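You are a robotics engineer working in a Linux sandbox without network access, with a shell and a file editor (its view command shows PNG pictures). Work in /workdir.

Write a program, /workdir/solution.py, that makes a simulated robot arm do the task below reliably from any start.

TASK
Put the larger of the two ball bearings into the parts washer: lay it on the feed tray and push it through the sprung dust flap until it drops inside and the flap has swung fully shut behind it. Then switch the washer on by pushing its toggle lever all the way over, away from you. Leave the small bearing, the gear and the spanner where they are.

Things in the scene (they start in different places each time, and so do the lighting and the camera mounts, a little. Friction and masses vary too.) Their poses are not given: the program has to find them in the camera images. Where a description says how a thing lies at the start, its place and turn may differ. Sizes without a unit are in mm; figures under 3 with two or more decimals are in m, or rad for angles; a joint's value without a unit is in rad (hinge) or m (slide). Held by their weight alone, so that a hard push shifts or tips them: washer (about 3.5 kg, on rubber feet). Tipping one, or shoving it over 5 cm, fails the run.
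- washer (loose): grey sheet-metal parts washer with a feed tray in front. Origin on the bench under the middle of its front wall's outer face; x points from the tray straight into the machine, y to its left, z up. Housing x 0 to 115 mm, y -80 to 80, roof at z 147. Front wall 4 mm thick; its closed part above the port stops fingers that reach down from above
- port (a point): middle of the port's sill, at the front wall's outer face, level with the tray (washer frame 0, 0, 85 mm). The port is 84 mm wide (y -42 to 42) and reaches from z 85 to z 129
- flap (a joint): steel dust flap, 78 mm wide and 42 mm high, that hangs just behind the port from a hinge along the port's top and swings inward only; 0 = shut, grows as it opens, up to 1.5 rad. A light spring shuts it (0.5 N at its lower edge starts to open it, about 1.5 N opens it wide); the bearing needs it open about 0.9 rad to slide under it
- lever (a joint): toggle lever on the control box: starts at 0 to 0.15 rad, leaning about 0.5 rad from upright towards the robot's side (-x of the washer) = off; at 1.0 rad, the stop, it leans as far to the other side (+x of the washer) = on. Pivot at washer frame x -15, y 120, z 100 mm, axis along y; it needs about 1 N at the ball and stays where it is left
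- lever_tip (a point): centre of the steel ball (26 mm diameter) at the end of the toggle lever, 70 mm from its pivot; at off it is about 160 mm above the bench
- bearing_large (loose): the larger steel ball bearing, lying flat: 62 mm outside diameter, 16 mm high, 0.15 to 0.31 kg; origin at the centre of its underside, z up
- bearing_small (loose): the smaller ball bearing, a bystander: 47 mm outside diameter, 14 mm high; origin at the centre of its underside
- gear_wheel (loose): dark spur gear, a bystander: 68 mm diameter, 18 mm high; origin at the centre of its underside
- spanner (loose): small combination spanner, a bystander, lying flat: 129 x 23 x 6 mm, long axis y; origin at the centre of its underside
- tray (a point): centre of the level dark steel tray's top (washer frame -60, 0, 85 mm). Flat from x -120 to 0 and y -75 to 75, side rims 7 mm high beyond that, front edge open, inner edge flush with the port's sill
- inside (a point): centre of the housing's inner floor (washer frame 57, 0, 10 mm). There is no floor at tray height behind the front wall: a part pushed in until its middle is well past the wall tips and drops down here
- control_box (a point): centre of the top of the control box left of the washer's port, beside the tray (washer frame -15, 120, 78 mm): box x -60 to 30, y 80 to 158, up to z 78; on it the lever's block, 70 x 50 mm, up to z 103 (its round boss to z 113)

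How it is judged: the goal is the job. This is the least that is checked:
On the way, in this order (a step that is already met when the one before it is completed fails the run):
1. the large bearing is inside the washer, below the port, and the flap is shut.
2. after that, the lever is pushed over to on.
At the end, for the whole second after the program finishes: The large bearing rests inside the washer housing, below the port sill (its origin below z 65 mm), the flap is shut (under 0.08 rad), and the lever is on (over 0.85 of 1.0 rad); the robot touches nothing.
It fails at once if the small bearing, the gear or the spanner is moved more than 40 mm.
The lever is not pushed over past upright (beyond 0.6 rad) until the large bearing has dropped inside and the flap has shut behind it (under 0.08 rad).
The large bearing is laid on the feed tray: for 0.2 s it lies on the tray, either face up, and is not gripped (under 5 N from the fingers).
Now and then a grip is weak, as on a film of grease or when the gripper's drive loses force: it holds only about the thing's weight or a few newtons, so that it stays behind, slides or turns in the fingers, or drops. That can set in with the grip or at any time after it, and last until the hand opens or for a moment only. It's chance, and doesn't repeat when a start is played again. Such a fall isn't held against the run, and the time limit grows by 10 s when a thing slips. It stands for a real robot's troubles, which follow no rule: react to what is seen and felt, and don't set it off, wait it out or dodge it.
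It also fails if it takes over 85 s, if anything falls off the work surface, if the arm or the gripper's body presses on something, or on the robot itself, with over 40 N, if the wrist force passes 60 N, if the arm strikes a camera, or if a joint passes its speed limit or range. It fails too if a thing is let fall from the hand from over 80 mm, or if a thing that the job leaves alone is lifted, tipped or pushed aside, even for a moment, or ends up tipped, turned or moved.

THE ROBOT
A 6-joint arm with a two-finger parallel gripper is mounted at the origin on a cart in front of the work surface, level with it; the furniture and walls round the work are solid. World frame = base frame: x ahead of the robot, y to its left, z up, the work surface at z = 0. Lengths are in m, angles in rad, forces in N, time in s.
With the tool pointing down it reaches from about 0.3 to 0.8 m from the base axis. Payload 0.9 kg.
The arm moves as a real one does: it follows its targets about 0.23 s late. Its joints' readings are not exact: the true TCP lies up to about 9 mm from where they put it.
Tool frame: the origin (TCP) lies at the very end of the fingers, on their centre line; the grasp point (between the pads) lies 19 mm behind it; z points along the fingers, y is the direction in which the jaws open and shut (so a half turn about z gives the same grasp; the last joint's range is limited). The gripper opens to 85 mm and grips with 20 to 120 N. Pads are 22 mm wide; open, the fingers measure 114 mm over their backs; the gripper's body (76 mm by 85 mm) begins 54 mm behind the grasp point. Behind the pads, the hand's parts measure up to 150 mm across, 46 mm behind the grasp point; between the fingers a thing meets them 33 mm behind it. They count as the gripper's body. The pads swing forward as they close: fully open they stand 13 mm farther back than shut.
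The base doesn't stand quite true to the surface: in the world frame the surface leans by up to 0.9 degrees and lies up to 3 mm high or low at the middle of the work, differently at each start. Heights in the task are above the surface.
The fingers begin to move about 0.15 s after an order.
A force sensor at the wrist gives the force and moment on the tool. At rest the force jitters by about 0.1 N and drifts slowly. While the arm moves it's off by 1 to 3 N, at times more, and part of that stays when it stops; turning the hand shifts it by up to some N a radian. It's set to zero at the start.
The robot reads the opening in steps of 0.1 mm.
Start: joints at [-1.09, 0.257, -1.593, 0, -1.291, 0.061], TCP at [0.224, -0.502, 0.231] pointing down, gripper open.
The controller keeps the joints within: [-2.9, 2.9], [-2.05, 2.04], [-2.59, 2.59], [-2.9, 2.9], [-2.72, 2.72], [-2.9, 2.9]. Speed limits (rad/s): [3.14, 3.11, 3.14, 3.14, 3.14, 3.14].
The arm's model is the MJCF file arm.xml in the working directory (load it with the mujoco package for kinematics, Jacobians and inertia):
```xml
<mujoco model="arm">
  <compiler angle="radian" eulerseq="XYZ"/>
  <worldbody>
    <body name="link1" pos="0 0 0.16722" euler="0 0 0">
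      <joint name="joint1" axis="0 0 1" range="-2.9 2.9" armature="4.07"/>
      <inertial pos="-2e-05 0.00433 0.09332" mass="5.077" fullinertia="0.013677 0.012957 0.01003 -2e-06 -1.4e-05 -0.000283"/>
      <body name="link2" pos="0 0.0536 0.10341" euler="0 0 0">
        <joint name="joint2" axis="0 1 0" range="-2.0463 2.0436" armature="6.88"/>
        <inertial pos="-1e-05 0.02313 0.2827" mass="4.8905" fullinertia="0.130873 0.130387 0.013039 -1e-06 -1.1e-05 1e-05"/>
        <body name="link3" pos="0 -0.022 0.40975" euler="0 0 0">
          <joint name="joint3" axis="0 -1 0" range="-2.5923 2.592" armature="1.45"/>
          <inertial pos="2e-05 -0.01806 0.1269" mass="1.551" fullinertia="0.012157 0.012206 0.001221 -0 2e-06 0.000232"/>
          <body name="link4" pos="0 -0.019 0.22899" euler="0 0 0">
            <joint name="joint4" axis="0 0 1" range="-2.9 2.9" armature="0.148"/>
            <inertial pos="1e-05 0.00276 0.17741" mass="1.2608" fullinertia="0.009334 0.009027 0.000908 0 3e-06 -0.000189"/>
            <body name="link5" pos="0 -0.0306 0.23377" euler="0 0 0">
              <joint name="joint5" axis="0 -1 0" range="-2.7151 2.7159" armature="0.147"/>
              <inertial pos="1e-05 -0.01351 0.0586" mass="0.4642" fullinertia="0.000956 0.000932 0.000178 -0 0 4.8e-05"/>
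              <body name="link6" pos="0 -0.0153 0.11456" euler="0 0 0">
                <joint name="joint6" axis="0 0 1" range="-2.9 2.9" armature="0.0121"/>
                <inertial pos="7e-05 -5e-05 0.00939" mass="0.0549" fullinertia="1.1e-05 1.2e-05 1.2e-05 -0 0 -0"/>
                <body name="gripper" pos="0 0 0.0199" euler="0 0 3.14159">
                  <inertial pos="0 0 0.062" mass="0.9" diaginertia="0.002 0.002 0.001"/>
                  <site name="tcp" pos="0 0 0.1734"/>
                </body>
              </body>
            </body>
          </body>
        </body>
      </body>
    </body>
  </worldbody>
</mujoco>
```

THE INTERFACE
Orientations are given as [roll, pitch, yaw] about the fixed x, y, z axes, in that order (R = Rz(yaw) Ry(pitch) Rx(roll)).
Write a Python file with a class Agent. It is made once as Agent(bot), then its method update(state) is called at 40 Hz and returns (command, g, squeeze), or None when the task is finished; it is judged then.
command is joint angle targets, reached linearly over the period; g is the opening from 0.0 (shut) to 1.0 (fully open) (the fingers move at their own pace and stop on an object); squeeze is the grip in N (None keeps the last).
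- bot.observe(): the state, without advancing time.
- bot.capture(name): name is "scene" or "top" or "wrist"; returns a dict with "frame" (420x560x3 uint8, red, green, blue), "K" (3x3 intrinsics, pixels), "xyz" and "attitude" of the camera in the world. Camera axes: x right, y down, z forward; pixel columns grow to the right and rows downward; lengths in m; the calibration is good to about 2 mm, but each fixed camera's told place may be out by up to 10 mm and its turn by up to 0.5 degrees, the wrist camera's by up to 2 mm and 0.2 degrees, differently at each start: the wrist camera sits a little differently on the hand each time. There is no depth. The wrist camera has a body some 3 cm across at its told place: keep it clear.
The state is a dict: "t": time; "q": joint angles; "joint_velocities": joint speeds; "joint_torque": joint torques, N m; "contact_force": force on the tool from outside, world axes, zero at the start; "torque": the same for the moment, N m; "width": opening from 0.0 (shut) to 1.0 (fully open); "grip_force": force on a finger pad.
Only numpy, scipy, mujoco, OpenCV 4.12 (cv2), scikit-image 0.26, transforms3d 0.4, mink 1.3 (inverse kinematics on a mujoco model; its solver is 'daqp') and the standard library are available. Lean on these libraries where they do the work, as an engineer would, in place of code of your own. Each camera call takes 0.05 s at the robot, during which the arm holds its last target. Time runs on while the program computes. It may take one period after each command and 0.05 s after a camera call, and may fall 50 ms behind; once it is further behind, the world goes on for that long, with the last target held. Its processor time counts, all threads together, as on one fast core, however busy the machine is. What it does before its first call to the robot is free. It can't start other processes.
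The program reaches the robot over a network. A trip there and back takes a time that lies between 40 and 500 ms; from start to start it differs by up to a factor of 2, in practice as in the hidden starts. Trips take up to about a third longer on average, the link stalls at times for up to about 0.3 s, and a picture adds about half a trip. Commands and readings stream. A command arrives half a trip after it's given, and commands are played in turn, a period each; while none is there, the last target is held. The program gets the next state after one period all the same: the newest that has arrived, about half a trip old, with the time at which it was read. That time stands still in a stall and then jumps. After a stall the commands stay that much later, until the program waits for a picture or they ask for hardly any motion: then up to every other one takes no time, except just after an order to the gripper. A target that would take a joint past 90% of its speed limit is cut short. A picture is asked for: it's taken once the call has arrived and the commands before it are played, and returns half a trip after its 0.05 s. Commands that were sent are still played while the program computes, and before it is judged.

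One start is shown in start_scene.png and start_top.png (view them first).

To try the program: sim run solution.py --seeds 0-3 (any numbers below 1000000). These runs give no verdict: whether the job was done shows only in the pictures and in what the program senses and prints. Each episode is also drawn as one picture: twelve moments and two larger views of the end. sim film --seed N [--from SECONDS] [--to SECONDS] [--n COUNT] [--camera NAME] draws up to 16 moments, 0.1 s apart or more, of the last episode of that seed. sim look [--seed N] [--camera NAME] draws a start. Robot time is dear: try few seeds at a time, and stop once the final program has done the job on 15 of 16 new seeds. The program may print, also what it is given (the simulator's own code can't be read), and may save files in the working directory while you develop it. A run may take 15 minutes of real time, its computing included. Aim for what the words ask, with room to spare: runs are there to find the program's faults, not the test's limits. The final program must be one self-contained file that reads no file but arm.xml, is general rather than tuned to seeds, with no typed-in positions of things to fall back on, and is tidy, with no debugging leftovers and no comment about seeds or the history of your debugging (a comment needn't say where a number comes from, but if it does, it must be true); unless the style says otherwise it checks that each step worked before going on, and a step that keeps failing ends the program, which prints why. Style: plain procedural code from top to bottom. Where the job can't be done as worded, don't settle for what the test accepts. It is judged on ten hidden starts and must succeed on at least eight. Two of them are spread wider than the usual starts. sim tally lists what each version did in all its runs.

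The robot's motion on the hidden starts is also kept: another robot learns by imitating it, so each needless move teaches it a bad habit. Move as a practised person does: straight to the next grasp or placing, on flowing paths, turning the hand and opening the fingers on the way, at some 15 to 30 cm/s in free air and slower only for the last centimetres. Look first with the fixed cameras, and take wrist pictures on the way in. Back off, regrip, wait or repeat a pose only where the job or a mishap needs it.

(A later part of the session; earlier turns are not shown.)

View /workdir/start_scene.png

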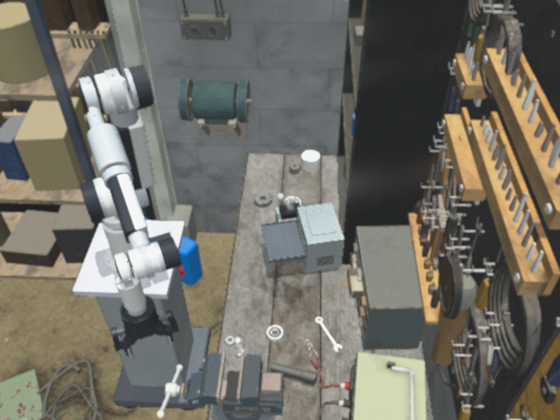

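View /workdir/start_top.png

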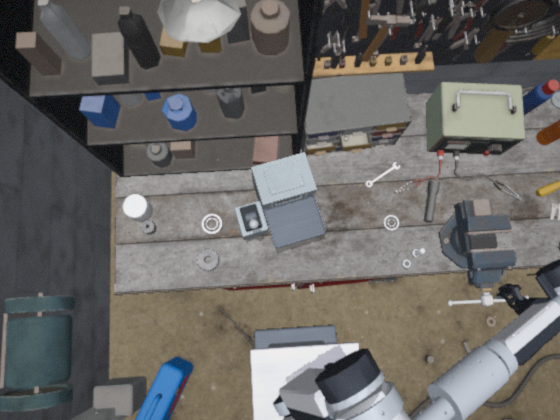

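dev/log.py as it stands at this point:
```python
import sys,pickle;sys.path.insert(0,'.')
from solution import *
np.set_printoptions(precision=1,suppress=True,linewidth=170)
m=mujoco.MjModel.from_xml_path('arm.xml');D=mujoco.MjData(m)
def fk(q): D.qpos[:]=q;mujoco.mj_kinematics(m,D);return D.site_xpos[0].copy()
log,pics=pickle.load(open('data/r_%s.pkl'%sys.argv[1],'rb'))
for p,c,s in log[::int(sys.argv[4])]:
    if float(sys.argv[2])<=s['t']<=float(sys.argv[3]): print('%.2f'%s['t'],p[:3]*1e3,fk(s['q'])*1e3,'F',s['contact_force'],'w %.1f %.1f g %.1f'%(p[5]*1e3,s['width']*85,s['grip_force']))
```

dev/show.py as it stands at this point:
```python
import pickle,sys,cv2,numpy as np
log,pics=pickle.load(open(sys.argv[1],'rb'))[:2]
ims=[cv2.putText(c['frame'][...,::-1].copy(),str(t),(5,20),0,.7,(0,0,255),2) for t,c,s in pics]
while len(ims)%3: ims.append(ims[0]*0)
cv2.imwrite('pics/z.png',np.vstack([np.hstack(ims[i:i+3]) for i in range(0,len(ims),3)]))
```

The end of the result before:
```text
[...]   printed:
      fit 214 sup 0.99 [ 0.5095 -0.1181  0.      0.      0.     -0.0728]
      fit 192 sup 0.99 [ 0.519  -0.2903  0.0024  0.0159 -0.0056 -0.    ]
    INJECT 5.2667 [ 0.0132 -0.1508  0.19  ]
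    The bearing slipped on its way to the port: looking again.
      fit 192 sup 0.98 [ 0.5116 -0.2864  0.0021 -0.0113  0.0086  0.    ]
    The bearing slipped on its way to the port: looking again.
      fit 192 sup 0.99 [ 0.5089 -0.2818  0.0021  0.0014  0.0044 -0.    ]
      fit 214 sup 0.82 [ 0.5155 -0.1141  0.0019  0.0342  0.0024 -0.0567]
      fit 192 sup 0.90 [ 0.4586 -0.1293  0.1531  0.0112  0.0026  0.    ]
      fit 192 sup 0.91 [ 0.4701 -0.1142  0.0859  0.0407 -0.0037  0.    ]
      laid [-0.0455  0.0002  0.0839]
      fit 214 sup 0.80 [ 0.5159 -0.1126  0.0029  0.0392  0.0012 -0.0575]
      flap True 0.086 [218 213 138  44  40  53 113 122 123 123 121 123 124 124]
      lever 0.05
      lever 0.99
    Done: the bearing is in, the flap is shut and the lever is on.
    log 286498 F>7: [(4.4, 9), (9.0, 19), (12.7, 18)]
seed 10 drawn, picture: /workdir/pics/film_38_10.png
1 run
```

```bash
cd /workdir; python dev/log.py 286498 8.7 10.6 4; python dev/show.py data/r_286498.pkl; sim tally | tail -8
```

View /workdir/pics/z.png

```bash
cd /workdir; sed -n '290,720p' solution.py
```

```text
8.77 [ 515.5 -284.1    3. ] [ 515.7 -284.2    4.5] F [ 1.5 -2.1 -0.5] w 62.0 81.6 g 0.0
8.86 [ 515.5 -284.1    3. ] [ 515.7 -284.2    3.9] F [ 1.6 -2.2 -0.4] w 62.0 69.5 g 0.0
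8.97 [ 515.5 -284.1    3.3] [ 516.1 -284.5    4. ] F [-1.1 -3.9 19.2] w 62.0 59.5 g 29.5
9.07 [ 515.5 -284.1    9.6] [ 516.1 -284.5    4. ] F [-0.  -2.7 19.3] w 62.0 59.5 g 29.5
9.17 [ 515.5 -284.1   26.3] [ 515.9 -284.4    3.6] F [ 2.1 -2.4  0.8] w 62.0 59.4 g 33.5
9.27 [ 515.5 -284.1   50.9] [ 515.8 -284.4    3.7] F [ 2.5 -3.4 -2.1] w 62.0 59.4 g 33.3
9.37 [ 515.5 -284.1   80.5] [ 514.1 -283.1    8.3] F [ 1.7 -1.9 -3.9] w 62.0 58.8 g 32.6
9.47 [ 515.5 -284.1  103. ] [ 513.2 -282.9   22.5] F [ 1.7 -2.7 -2.4] w 85.0 51.9 g 0.0
9.57 [ 515.5 -284.1  103. ] [ 513.3 -283.    44.2] F [ 0.9 -2.3 -0.8] w 85.0 36.6 g 0.0
9.67 [ 515.5 -284.1  103. ] [ 514.3 -284.    68.4] F [ 1.8 -1.4  0.9] w 85.0 20.8 g 0.0
9.77 [ 515.5 -284.1  103. ] [ 514.8 -284.8   85.4] F [ 1.5 -2.7  0.5] w 85.0 21.2 g 0.0
9.87 [ 515.5 -284.1  103. ] [ 514.6 -285.1   94. ] F [ 1.3 -2.2  0.2] w 85.0 36.0 g 0.0
9.97 [ 515.5 -284.1  103. ] [ 514.6 -284.7   97.8] F [ 1.9 -2.1 -0.1] w 85.0 50.9 g 0.0
10.06 [ 515.5 -284.1  103. ] [ 514.7 -284.3   99.7] F [ 1.5 -2.2 -0.4] w 85.0 64.2 g 0.0
10.17 [ 515.5 -284.1  103. ] [ 515.  -284.1  101.1] F [ 1.8 -2.4 -0.4] w 85.0 79.0 g 0.0
10.27 [ 515.5 -284.1  103. ] [ 515.2 -284.1  101.9] F [ 1.8 -2.2 -0.4] w 85.0 85.0 g 0.0
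10.37 [ 515.5 -284.1  103. ] [ 515.3 -284.   102.4] F [ 2.2 -1.9 -0.6] w 85.0 85.0 g 0.0
version 6, dev/dbg.py: 4 runs, on seeds 0-3; peak wrist force 17 N, highest fall 33 mm, largest shift of a thing to be left alone 0 mm
version 7, dev/dbg.py: 1 runs, on seeds 4; peak wrist force 10 N, highest fall 28 mm, largest shift of a thing to be left alone 0 mm
version 8, dev/dbg.py: 1 runs, on seeds 5; peak wrist force 14 N, highest fall 36 mm, largest shift of a thing to be left alone 0 mm
version 9, dev/dbg.py: 1 runs, on seeds 6; peak wrist force 18 N, highest fall 0 mm, largest shift of a thing to be left alone 0 mm
version 10, dev/dbg.py: 1 runs, on seeds 7; peak wrist force 12 N, highest fall 28 mm, largest shift of a thing to be left alone 0 mm
version 11, dev/dbg.py: 1 runs, on seeds 9; peak wrist force 21 N, highest fall 102 mm, largest shift of a thing to be left alone 0 mm
version 12, dev/dbg.py: 1 runs, on seeds 10; peak wrist force 19 N, highest fall 140 mm, largest shift of a thing to be left alone 0 mm
The program as it stands hasn't run.
```

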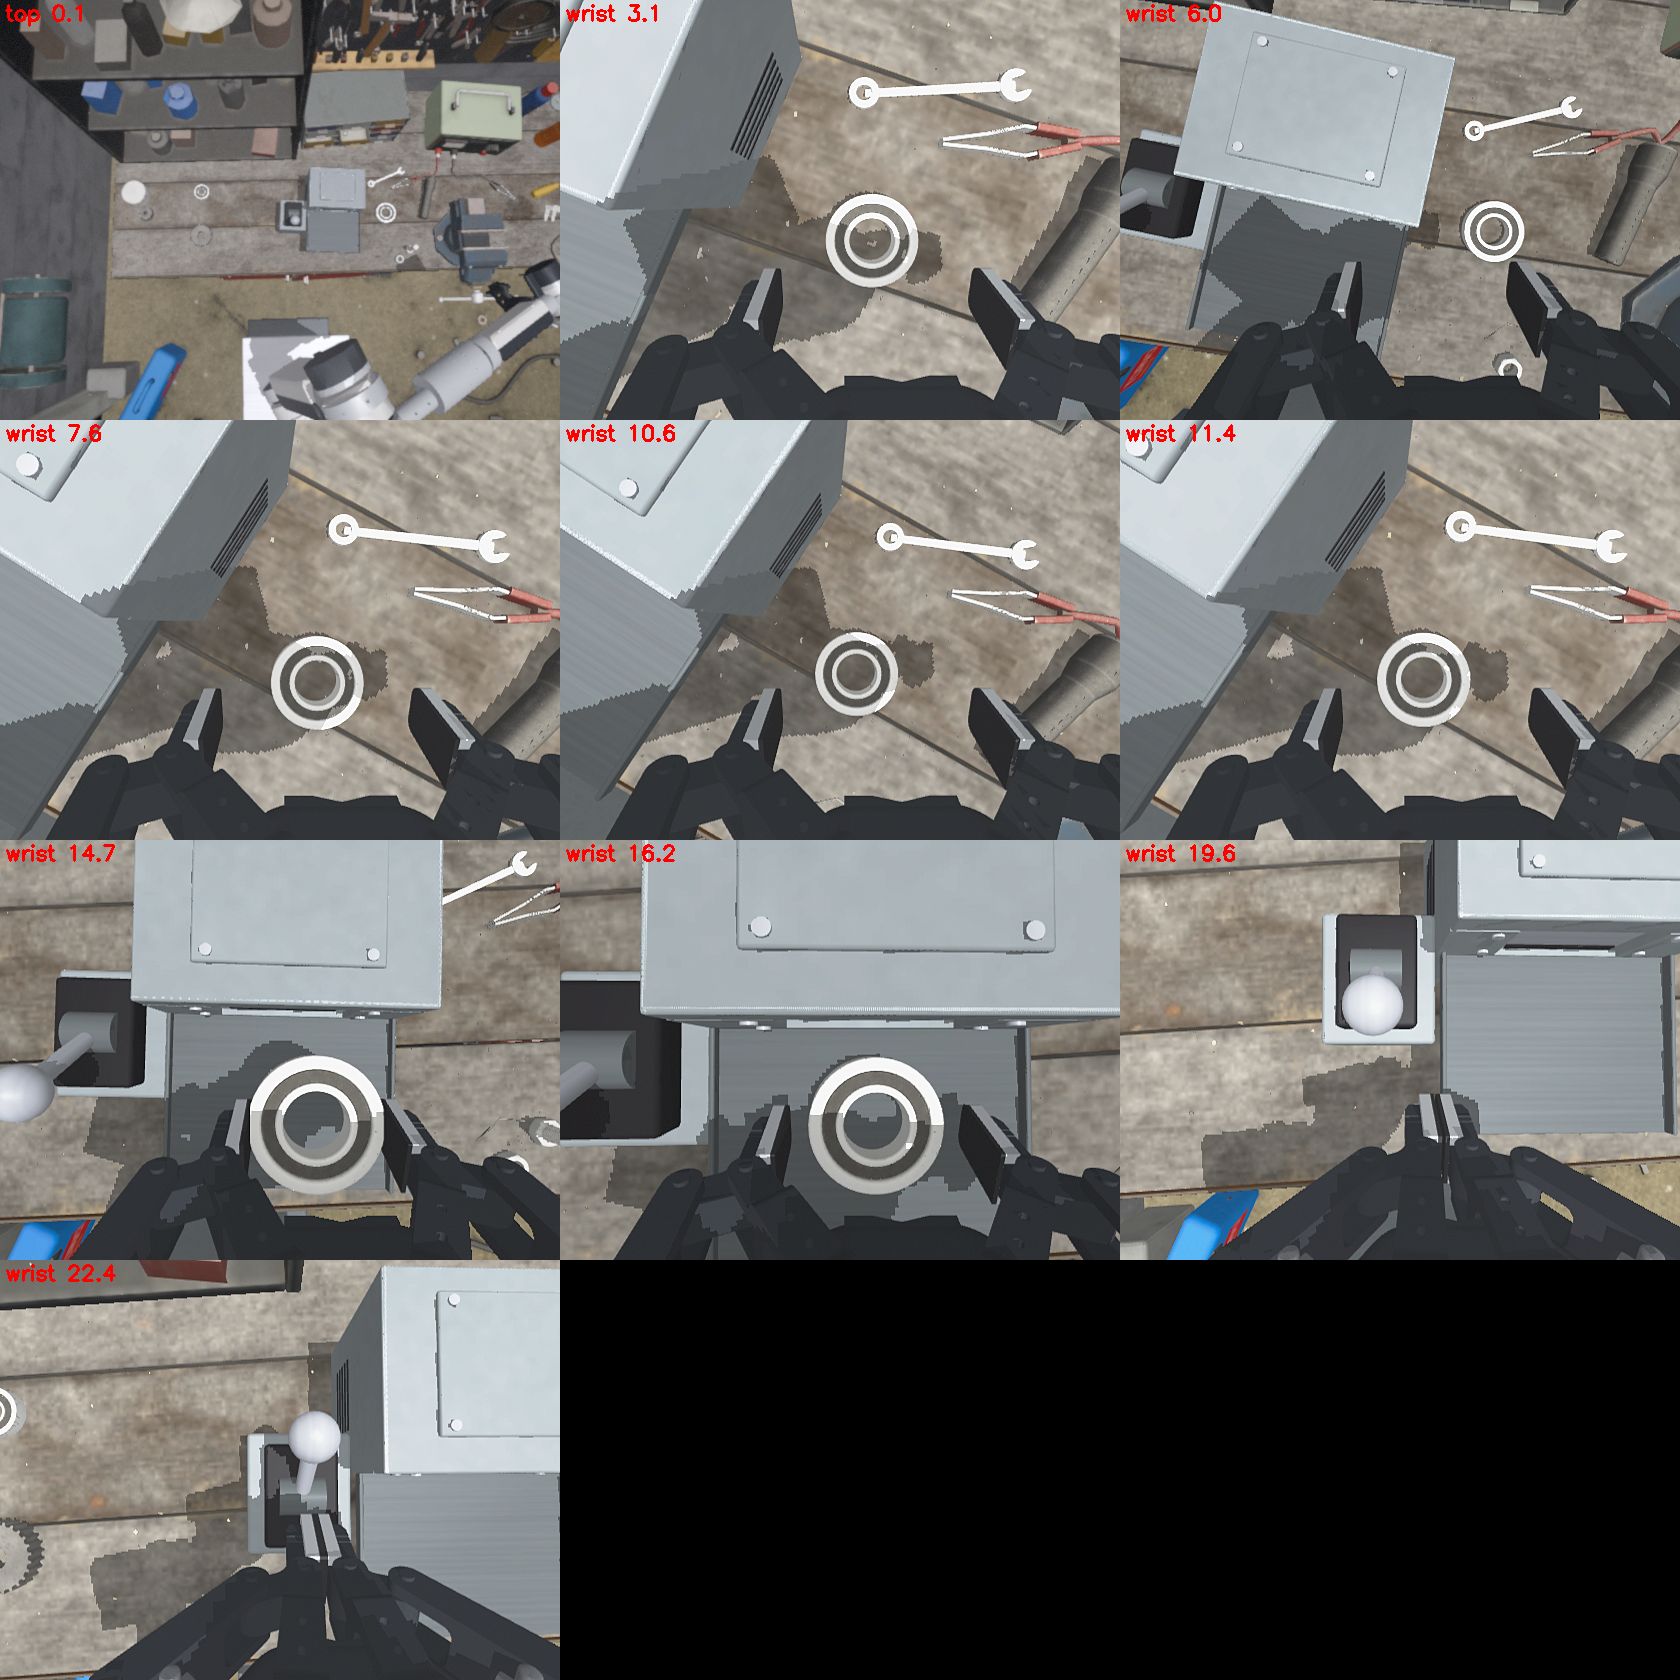

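```text
def flap_is_shut(shot, washer):
    """A shut flap shows its lip as a narrow dark stripe just above the sill."""
    heights = np.arange(0.068, 0.112, 0.001)
    face = np.array([[(0.005, y, z) for y in np.linspace(-0.015, 0.025, 21)] for z in heights])
    profile = np.median(sample(grey(shot), project(shot, to_world(washer, face))), axis=1)
    lips = [i for i, z in enumerate(heights) if 0.08 < z < 0.097]
    return any(min(profile[i - 8], profile[i + 8], profile[i + 13]) > 1.25 * profile[i] for i in lips)


def bearing_on_tray(shot, washer):
    """Where, in the washer's frame, the bearing is seen on the tray or in the port, or None."""
    x, y, z = to_world(washer, LAY_SPOT)
    score, bearing = match_bearing(shot, (x - 0.12, x + 0.1), (y - 0.12, y + 0.12), z)
    return to_local(washer, bearing[:3]) if score > 0.55 else None


def lever_angle(shot, washer):
    """The lever's angle at which the outline of its ball best matches the picture."""
    image = np.log(shot["frame"].astype(np.float32) + 30)

    def outline_contrast(lever):
        centre = to_world(washer, ball_centre(lever))
        view = unit(centre - shot["xyz"])
        side = unit(np.cross(view, Y))
        ring = circle(40) @ [side, np.cross(view, side), view]
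        inner, outer = (sample(image, project(shot, centre + ring * radius)[None])
                        for radius in (BALL_R - 0.001, BALL_R + 0.001))
        return np.minimum(np.linalg.norm(inner - outer, axis=2), 0.3).mean()

    return max(np.arange(-0.05, 1.06, 0.01), key=outline_contrast)


# ---------------------------------------------------------------- the hand

def hand_rotation(yaw, tilt):
    return euler2mat(np.pi, -tilt, yaw)


def setback(opening):
    """How far the fingertips stand behind the TCP: the pads swing on 57 mm links."""
    return 0.057 - np.sqrt(0.057 ** 2 - (opening / 2 - 0.005) ** 2)


def hand_pose(point, yaw, opening, across=0.0, most_tilt=TILT):
    """Hand pose that puts the fingertips at point: their middle, or front (across = 1) or rear
    (across = -1) corners. The hand stands more upright where the arm would fold too tightly."""
    for tilt in np.linspace(most_tilt, 0, 15):
        rotation = hand_rotation(yaw, tilt)
        tcp = point + rotation @ [-across * PAD_HALF, 0, setback(opening)]
        if np.linalg.norm(tcp - WRIST_TO_TCP * rotation[:, 2] - SHOULDER_Z * Z) > MIN_FOLD:
            break
    return np.r_[tcp, yaw, tilt, opening]


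def moved(pose, shift=0.0, opening=None):
    return np.r_[pose[:3] + shift, pose[3:5], pose[5] if opening is None else opening]


def hand_points(pose):
    """World points on the outline of the fingers, knuckles, body and camera."""
    half, tip = pose[5] / 2, -setback(pose[5])
    sections = [(0.011, half + 0.008, tip), (0.011, half + 0.015, tip - 0.02),
                (0.014, half + 0.024, tip - 0.04), (0.02, 0.075, -0.065), (0.02, 0.07, -0.09),
                (0.038, 0.043, -0.073), (0.038, 0.043, -0.11), (0.04, 0.043, -0.15)]
    points = [(i * x, j * y, z) for x, y, z in sections for i in (-1, 0, 1) for j in (-1, 1)]
    points += [(0.038, 0, -0.073), (-0.038, 0, -0.073)]
    points = np.vstack([points, [0.084, -0.018, -0.144] + 0.017 * np.vstack([np.eye(3), -np.eye(3)])])
    return points @ hand_rotation(*pose[3:5]).T + pose[:3]


def box_distance(local):
    """Distance from points in the washer's frame to the washer."""
    local = local[..., None, :]
    outside = np.maximum(np.maximum(WASHER_BOXES[:, 0] - local, local - WASHER_BOXES[:, 1]), 0)
    return np.linalg.norm(outside, axis=-1).min(axis=-1)


def clearance(points, washer):
    return min(box_distance(to_local(washer, points)).min(), REACH_X - points[:, 0].max())


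def grasp_pose(bearing, yaw, tilt):
    """Open hand that will hold the bearing low between its pads once they close."""
    rear_corner = bearing[:3] + SKIM * Z + euler2mat(0, 0, yaw) @ (-0.008 * X)
    return moved(hand_pose(rear_corner, yaw, 2 * BEARING_R, -1, tilt), opening=OPEN)


def push_pose(washer, x):
    """Fingertips skimming the tray on the port's centre line, their front at the washer's x."""
    rear_corner = to_world(washer, [x - 2 * PAD_HALF * np.cos(TILT), 0, TRAY_Z + SKIM])
    return hand_pose(rear_corner, washer[5], PUSH_OPENING, across=-1)


def lever_pose(washer, lever, ahead=0.0):
    """Shut fingers against the ball. They rise faster than the ball while it climbs and then
    sink with it, so that the pads' friction helps the lever round and can't jam it."""
    normal, down = np.cos(TILT) * X + np.sin(TILT) * Z, np.sin(TILT) * X - np.cos(TILT) * Z
    overlap = 0.002 + BALL_R * max(0.45 - lever, 0)
    corner = ball_centre(lever) - BALL_R * normal + overlap * down + ahead * X
    return hand_pose(to_world(washer, corner), washer[5], 0.0, across=1)


def choose_grasp(bearing, washer, clutter):
    """The yaw and tilt, nearest to those wanted at the tray, at which the hand has room to grasp."""
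    clutter = clutter[np.linalg.norm(clutter[:, :2] - bearing[:2], axis=1) < 0.1]
    options = []
    for turn, tilt in product(np.arange(-1.65, 1.66, 0.15), (TILT, 0.1)):
        points = hand_points(grasp_pose(bearing, washer[5] + turn, tilt))
        free = clearance(np.vstack([points + h * Z for h in (0.01, 0.04, 0.07, 0.1)]), washer)
        apart = np.linalg.norm(points[:24, None, :2] - clutter[:, :2], axis=2)
        fingers, knuckles = apart[:12].min(initial=1), apart[12:].min(initial=1)
        room = min(free, fingers + 0.005, knuckles + 0.013)   # knuckles pass over most things
        if free > 0.002:
            cost = abs(turn) + 5 * (TILT - tilt) + 300 * max(0.018 - room, 0)
            options.append((cost, washer[5] + turn, tilt))
    if not options:
        raise Failed("the hand has no room to grasp the bearing")
    return min(options)[1:]


def route(start, goal, washer, lowest=0.0, loaded=False):
    """Legs of the shortest arch from start to goal that clears the washer."""
    span = max(np.linalg.norm(goal[:2] - start[:2]), 1e-3)
    lowest = max(lowest, start[2], goal[2])
    arches = []
    for height, climb, sink in product(np.linspace(lowest, max(lowest, 0.22), 4),
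                                       (0.1, 0.05, 0.0), (0.08, 0.04, 0.0)):
        up = start + (goal - start) * min(climb / span, 0.5)
        down = goal + (start - goal) * min(sink / span, 0.5)
        up[2] = down[2] = height
        arches.append(np.array([start, up, down, goal]))
    arches.sort(key=lambda arch: np.linalg.norm(np.diff(arch[:, :3], axis=0), axis=1).sum())

    def room(a, b):
        travel = np.linalg.norm(b[:3] - a[:3]) + 0.1 * abs(b[3] - a[3])
        poses = np.linspace(a, b, 2 + int(travel / 0.02))
        points = [hand_points(pose) for pose in poses]
        if loaded:
            points += [pose[:3] + BEARING_R * circle(12) for pose in poses]
        return clearance(np.vstack(points), washer)

    needed = min(0.02, 0.9 * room(start, start), 0.9 * room(goal, goal))
    for arch in arches:
        if all(room(a, b) >= needed for a, b in zip(arch, arch[1:])):
            break
    return [(arch[1], FAST), (arch[2], FAST), (goal, BRISK)]


# ---------------------------------------------------------------- motion

def connect(bot):
    arm = mink.Configuration(mujoco.MjModel.from_xml_path("arm.xml"))
    rig = SimpleNamespace(bot=bot, arm=arm, sensed=mink.Configuration(arm.model),
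                          task=mink.FrameTask("tcp", "site", 1.0, 0.3),
                          limits=[mink.ConfigurationLimit(arm.model),
                                  mink.VelocityLimit(arm.model, {f"joint{i + 1}": 2.2 for i in range(6)})],
                          state=bot.observe(), gripping=False)
    arm.update(np.array(rig.state["q"]))
    frame = arm.get_transform_frame_to_world("tcp", "site").as_matrix()
    rig.pose = np.r_[frame[:3, 3], np.arctan2(frame[1, 0], frame[0, 0]), 0.0, OPEN]
    return rig


def sensed_tcp(rig):
    rig.sensed.update(np.array(rig.state["q"]))
    return rig.sensed.get_transform_frame_to_world("tcp", "site").translation()


def gap(rig):
    return rig.state["width"] * OPEN


def holds_bearing(rig):
    return -0.007 < gap(rig) - 2 * BEARING_R < 0.004


def step(rig, pose):
    rotation = mink.SO3.from_matrix(hand_rotation(*pose[3:5]))
    rig.task.set_target(mink.SE3.from_rotation_and_translation(rotation, pose[:3]))
    velocity = mink.solve_ik(rig.arm, [rig.task], PERIOD, "daqp", 1e-6, limits=rig.limits)
    rig.arm.integrate_inplace(velocity, PERIOD)
    rig.pose = pose
    yield rig.arm.q.copy(), 0.0 if rig.gripping else min(pose[5] / OPEN, 1.0), SQUEEZE


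def glide(rig, legs, stop=None):
    """Flow through (hand pose, speed) legs with rounded corners. False if stop() cut it short."""
    poses = np.array([rig.pose] + [pose for pose, _ in legs])
    durations = [max(np.linalg.norm(change[:3]) / speed, abs(change[3:5]).max() / 1.0,
                     abs(change[5]) / 0.12, 1e-3)
                 for change, (_, speed) in zip(np.diff(poses, axis=0), legs)]
    knots = np.r_[0, np.cumsum(durations)]
    times = np.arange(-4 * PERIOD, knots[-1] + 6 * PERIOD, PERIOD)
    path = np.column_stack([np.interp(times, knots, column) for column in poses.T])
    window = hann(13)[1:-1]
    for pose in convolve1d(path, window / window.sum(), axis=0, mode="nearest"):
        yield from step(rig, pose)
        if stop and stop():
            return False
    return True


def wait(rig, done, timeout):
    """Hold the target until done(). False if that takes longer than timeout."""
    for _ in range(round(timeout / PERIOD)):
        if done():
            return True
        yield from step(rig, rig.pose)
    return done()


def arrived(rig, tolerance):
    return np.linalg.norm(sensed_tcp(rig) - rig.pose[:3]) < tolerance


def resistance(rig, direction, limit):
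    """A test for a force of more than limit that, from now on, opposes motion along direction."""
    before = np.array(rig.state["contact_force"])
    return lambda: (before - rig.state["contact_force"]) @ direction > limit


def ease_off(rig, direction):
    """Take the target back to just short of where the hand met something."""
    yield from glide(rig, [(np.r_[sensed_tcp(rig) - 0.001 * direction, rig.pose[3:]], FAST)])


# ---------------------------------------------------------------- steps of the job

def survey(rig):
    """Find the washer, the large bearing and the other things with the top camera."""
    for _ in range(TRIES):
        shot = rig.bot.capture("top")
        washer = find_washer(shot)
        bearing = None if washer is None else find_bearing(shot, washer, [0.0])
        if bearing is not None:
            return SimpleNamespace(washer=washer, bearing=bearing, aligned=False,
                                   clutter=find_clutter(shot, washer, bearing))
    raise Failed("the washer and the large bearing aren't both to be seen")


def look_at_washer(rig, scene):
    """Take a wrist picture, correct the washer's pose from it and return it."""
    for _ in range(TRIES):
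        shot = rig.bot.capture("wrist")
        washer = refine_washer(shot, scene.washer)
        if washer is not None:
            scene.washer = washer
            return shot
    raise Failed("the wrist camera can't make out the washer")


def pick(rig, scene):
    """Grasp the bearing. True if it is firmly held."""
    yaw, tilt = choose_grasp(scene.bearing, scene.washer, scene.clutter)
    above = moved(grasp_pose(scene.bearing, yaw, tilt), 0.055 * Z)
    far = np.linalg.norm(above[:2] - rig.pose[:2]) > 0.15
    yield from glide(rig, route(rig.pose, above, scene.washer, lowest=0.2 if far else 0.0))
    seen = refine_bearing(rig.bot.capture("wrist"), scene.bearing, 0.028)
    if seen is None:
        return False
    if not scene.aligned:   # the top camera's error is much the same for all that it saw
        error = seen[:3] - scene.bearing[:3]
        scene.washer[:3] += error
        scene.clutter += error
    scene.bearing, scene.aligned = seen, True

    grasp = grasp_pose(seen, yaw, tilt)
    if not (yield from glide(rig, [(moved(grasp, 0.022 * Z), BRISK), (grasp, SLOW)],
                             resistance(rig, -Z, 10))):
        yield from ease_off(rig, -Z)
        return False
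    yield from wait(rig, lambda: arrived(rig, 0.01), 1.0)
    rig.gripping, rig.pose = True, moved(grasp, opening=2 * BEARING_R)
    firm = yield from wait(rig, lambda: rig.state["grip_force"] > SQUEEZE / 2, 1.3)
    return firm and holds_bearing(rig)


def let_go(rig, opening):
    rig.gripping, rig.pose = False, moved(rig.pose, opening=opening)
    if not (yield from wait(rig, lambda: gap(rig) > 2 * BEARING_R + 0.005, 3.0)):
        raise Failed("the gripper doesn't open")


def lay_on_tray(rig, scene):
    """Carry the bearing to the tray and let go. True if it is seen lying before the port."""
    def lost():
        return not holds_bearing(rig) and rig.state["grip_force"] < SQUEEZE / 4

    offset = scene.bearing[:3] - rig.pose[:3]
    lifted = moved(rig.pose, 0.03 * Z)
    above = np.r_[to_world(scene.washer, LAY_SPOT + [-0.01, 0, 0.055]), scene.washer[5], rig.pose[4:]]
    legs = [(lifted, BRISK)] + route(lifted, above, scene.washer, loaded=True)
    if not (yield from glide(rig, legs, lost)):
        return False

    shot = look_at_washer(rig, scene)
    tcp = to_world(np.r_[shot["xyz"], shot["attitude"]], TCP_IN_CAMERA)
    held = refine_bearing(shot, np.r_[tcp + offset, 0, 0, 0], 0.012)
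    if held is None:
        offset = offset - 0.008 * Z   # allow for its having slid or turned in the fingers
    else:
        offset = held[:3] - tcp - BEARING_R * max(np.hypot(*held[3:5]) - 0.05, 0) * Z
    down = np.r_[to_world(scene.washer, LAY_SPOT) - offset, scene.washer[5], above[4:]]
    touched = resistance(rig, -Z, 8)
    yield from glide(rig, [(moved(down, 0.022 * Z), BRISK), (down, SLOW)], lambda: touched() or lost())
    yield from wait(rig, lambda: arrived(rig, 0.005) or touched() or lost(), 1.0)
    if lost():
        yield from glide(rig, [(moved(rig.pose, 0.05 * Z), FAST)])
        return False
    if touched():
        yield from ease_off(rig, -Z)
    yield from let_go(rig, 0.078)

    laid = refine_bearing(rig.bot.capture("wrist"), np.r_[to_world(scene.washer, LAY_SPOT), 0, 0, 0], 0.012)
    if laid is None:
        return False
    scene.bearing = laid
    return bool(np.all(abs(to_local(scene.washer, laid[:3]) - LAY_SPOT) < (0.012, 0.007, 0.006)))


def push_in(rig, scene):
    """Push the bearing through the port and move on to the lever, from where the flap is in view.
    Returns the lever's angle once the flap is shut, or None if the bearing has missed the port."""
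    behind = push_pose(scene.washer, to_local(scene.washer, scene.bearing[:3])[0] - BEARING_R - 0.006)
    legs = [(moved(0.4 * rig.pose + 0.6 * behind, opening=rig.pose[5]), BRISK), (behind, BRISK)]
    for depth in (0.0, 0.003, 0.005):
        washer = scene.washer
        forward = euler2mat(*washer[3:]) @ X
        jammed = resistance(rig, forward, 10)
        legs += [(push_pose(washer, -0.03), 0.09), (push_pose(washer, depth), SLOW)]
        if (yield from glide(rig, legs, jammed)):
            yield from wait(rig, lambda: arrived(rig, 0.008) or jammed(), 1.0)
        if jammed():
            yield from ease_off(rig, forward)
        yield from glide(rig, [(moved(push_pose(washer, -0.03), 0.008 * Z), BRISK),
                               (moved(push_pose(washer, -0.085), 0.04 * Z), FAST),
                               (lever_pose(washer, 0.0, -0.028), FAST)])

        shot = look_at_washer(rig, scene)
        left = bearing_on_tray(shot, scene.washer)
        if left is None and flap_is_shut(shot, scene.washer):
            return lever_angle(shot, scene.washer)
        if left is not None and abs(left[1]) > 0.012:
            return None
        print("The bearing isn't in behind a shut flap: pushing again.")
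        rear = (-BEARING_R if left is None else left[0]) - BEARING_R
        behind = push_pose(scene.washer, rear - 0.008)
        legs = [(moved(push_pose(scene.washer, min(rear - 0.01, -0.085)), 0.04 * Z), FAST), (behind, BRISK)]
    raise Failed("the bearing doesn't drop in behind the flap")


def find_again(rig, scene):
    """Open the hand, lift it clear and look where the bearing has got to."""
    def spot(camera):
        return find_bearing(rig.bot.capture(camera), scene.washer, LANDING_LEVELS)

    yield from let_go(rig, OPEN)
    rise = max(scene.bearing[2] + 0.07 - rig.pose[2], 0.0)
    yield from glide(rig, [(moved(rig.pose, rise * Z), BRISK)])
    bearing = spot("wrist")
    if bearing is None:
        bearing = spot("top")
    if bearing is None:   # the arm may be hiding it
        aside = hand_pose(np.array([0.3, np.copysign(0.3, rig.pose[1]), 0.24]), rig.pose[3], OPEN)
        yield from glide(rig, route(rig.pose, aside, scene.washer))
        bearing = spot("top")
    if bearing is None:
        raise Failed("the large bearing is no longer to be seen lying flat")
    scene.bearing = bearing


def switch_on(rig, scene, lever):
    """Push the lever from the given angle to its stop, draw back and check that it is on."""
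    for _ in range(TRIES):
        washer = scene.washer
        forward = euler2mat(*washer[3:]) @ X
        start = np.clip(lever - 0.1, 0.0, 0.8)
        legs = [(lever_pose(washer, start, -0.004), BRISK)]
        legs += [(lever_pose(washer, angle), 0.08) for angle in np.linspace(start, 0.94, 8)]
        legs += [(lever_pose(washer, 1.03), CREEP)]
        jammed, resists = resistance(rig, forward, 12), resistance(rig, forward, 3.5)
        near_stop = lever_pose(washer, 0.88)[:3]

        def stopped():
            return jammed() or (resists() and (sensed_tcp(rig) - near_stop) @ forward > 0)

        if (yield from glide(rig, legs, stopped)):
            yield from wait(rig, lambda: arrived(rig, 0.0015) or stopped(), 0.6)
        clear = np.r_[sensed_tcp(rig) - 0.04 * forward + 0.015 * Z, rig.pose[3:]]
        rig.pose = np.r_[sensed_tcp(rig), rig.pose[3:]]
        yield from glide(rig, [(clear, BRISK)])

        lever = lever_angle(rig.bot.capture("wrist"), washer)
        if lever > 0.92:
            return
        print(f"The lever stands at {lever:.2f} rad: pushing again.")
        yield from glide(rig, [(lever_pose(washer, 0.0, -0.028), BRISK)])
        lever = lever_angle(look_at_washer(rig, scene), scene.washer)
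    raise Failed("the lever doesn't go over")


def job(rig):
    scene = survey(rig)
    for _ in range(TRIES):
        if not (yield from pick(rig, scene)):
            print("No firm grasp of the bearing: looking again.")
        elif not (yield from lay_on_tray(rig, scene)):
            print("The bearing slipped on its way to the port: looking again.")
        elif (lever := (yield from push_in(rig, scene))) is None:
            print("The bearing missed the port: looking again.")
        else:
            break
        yield from find_again(rig, scene)
    else:
        raise Failed("the bearing doesn't get into the washer")
    yield from switch_on(rig, scene, lever)
    print("Done: the bearing is in, the flap is shut and the lever is on.")


class Agent:
    def __init__(self, bot):
        self.rig = connect(bot)
        self.steps = job(self.rig)

    def update(self, state):
        self.rig.state = state
        try:
            return next(self.steps, None)
        except Failed as reason:
            print(f"Stopped: {reason}.")
            return None
```

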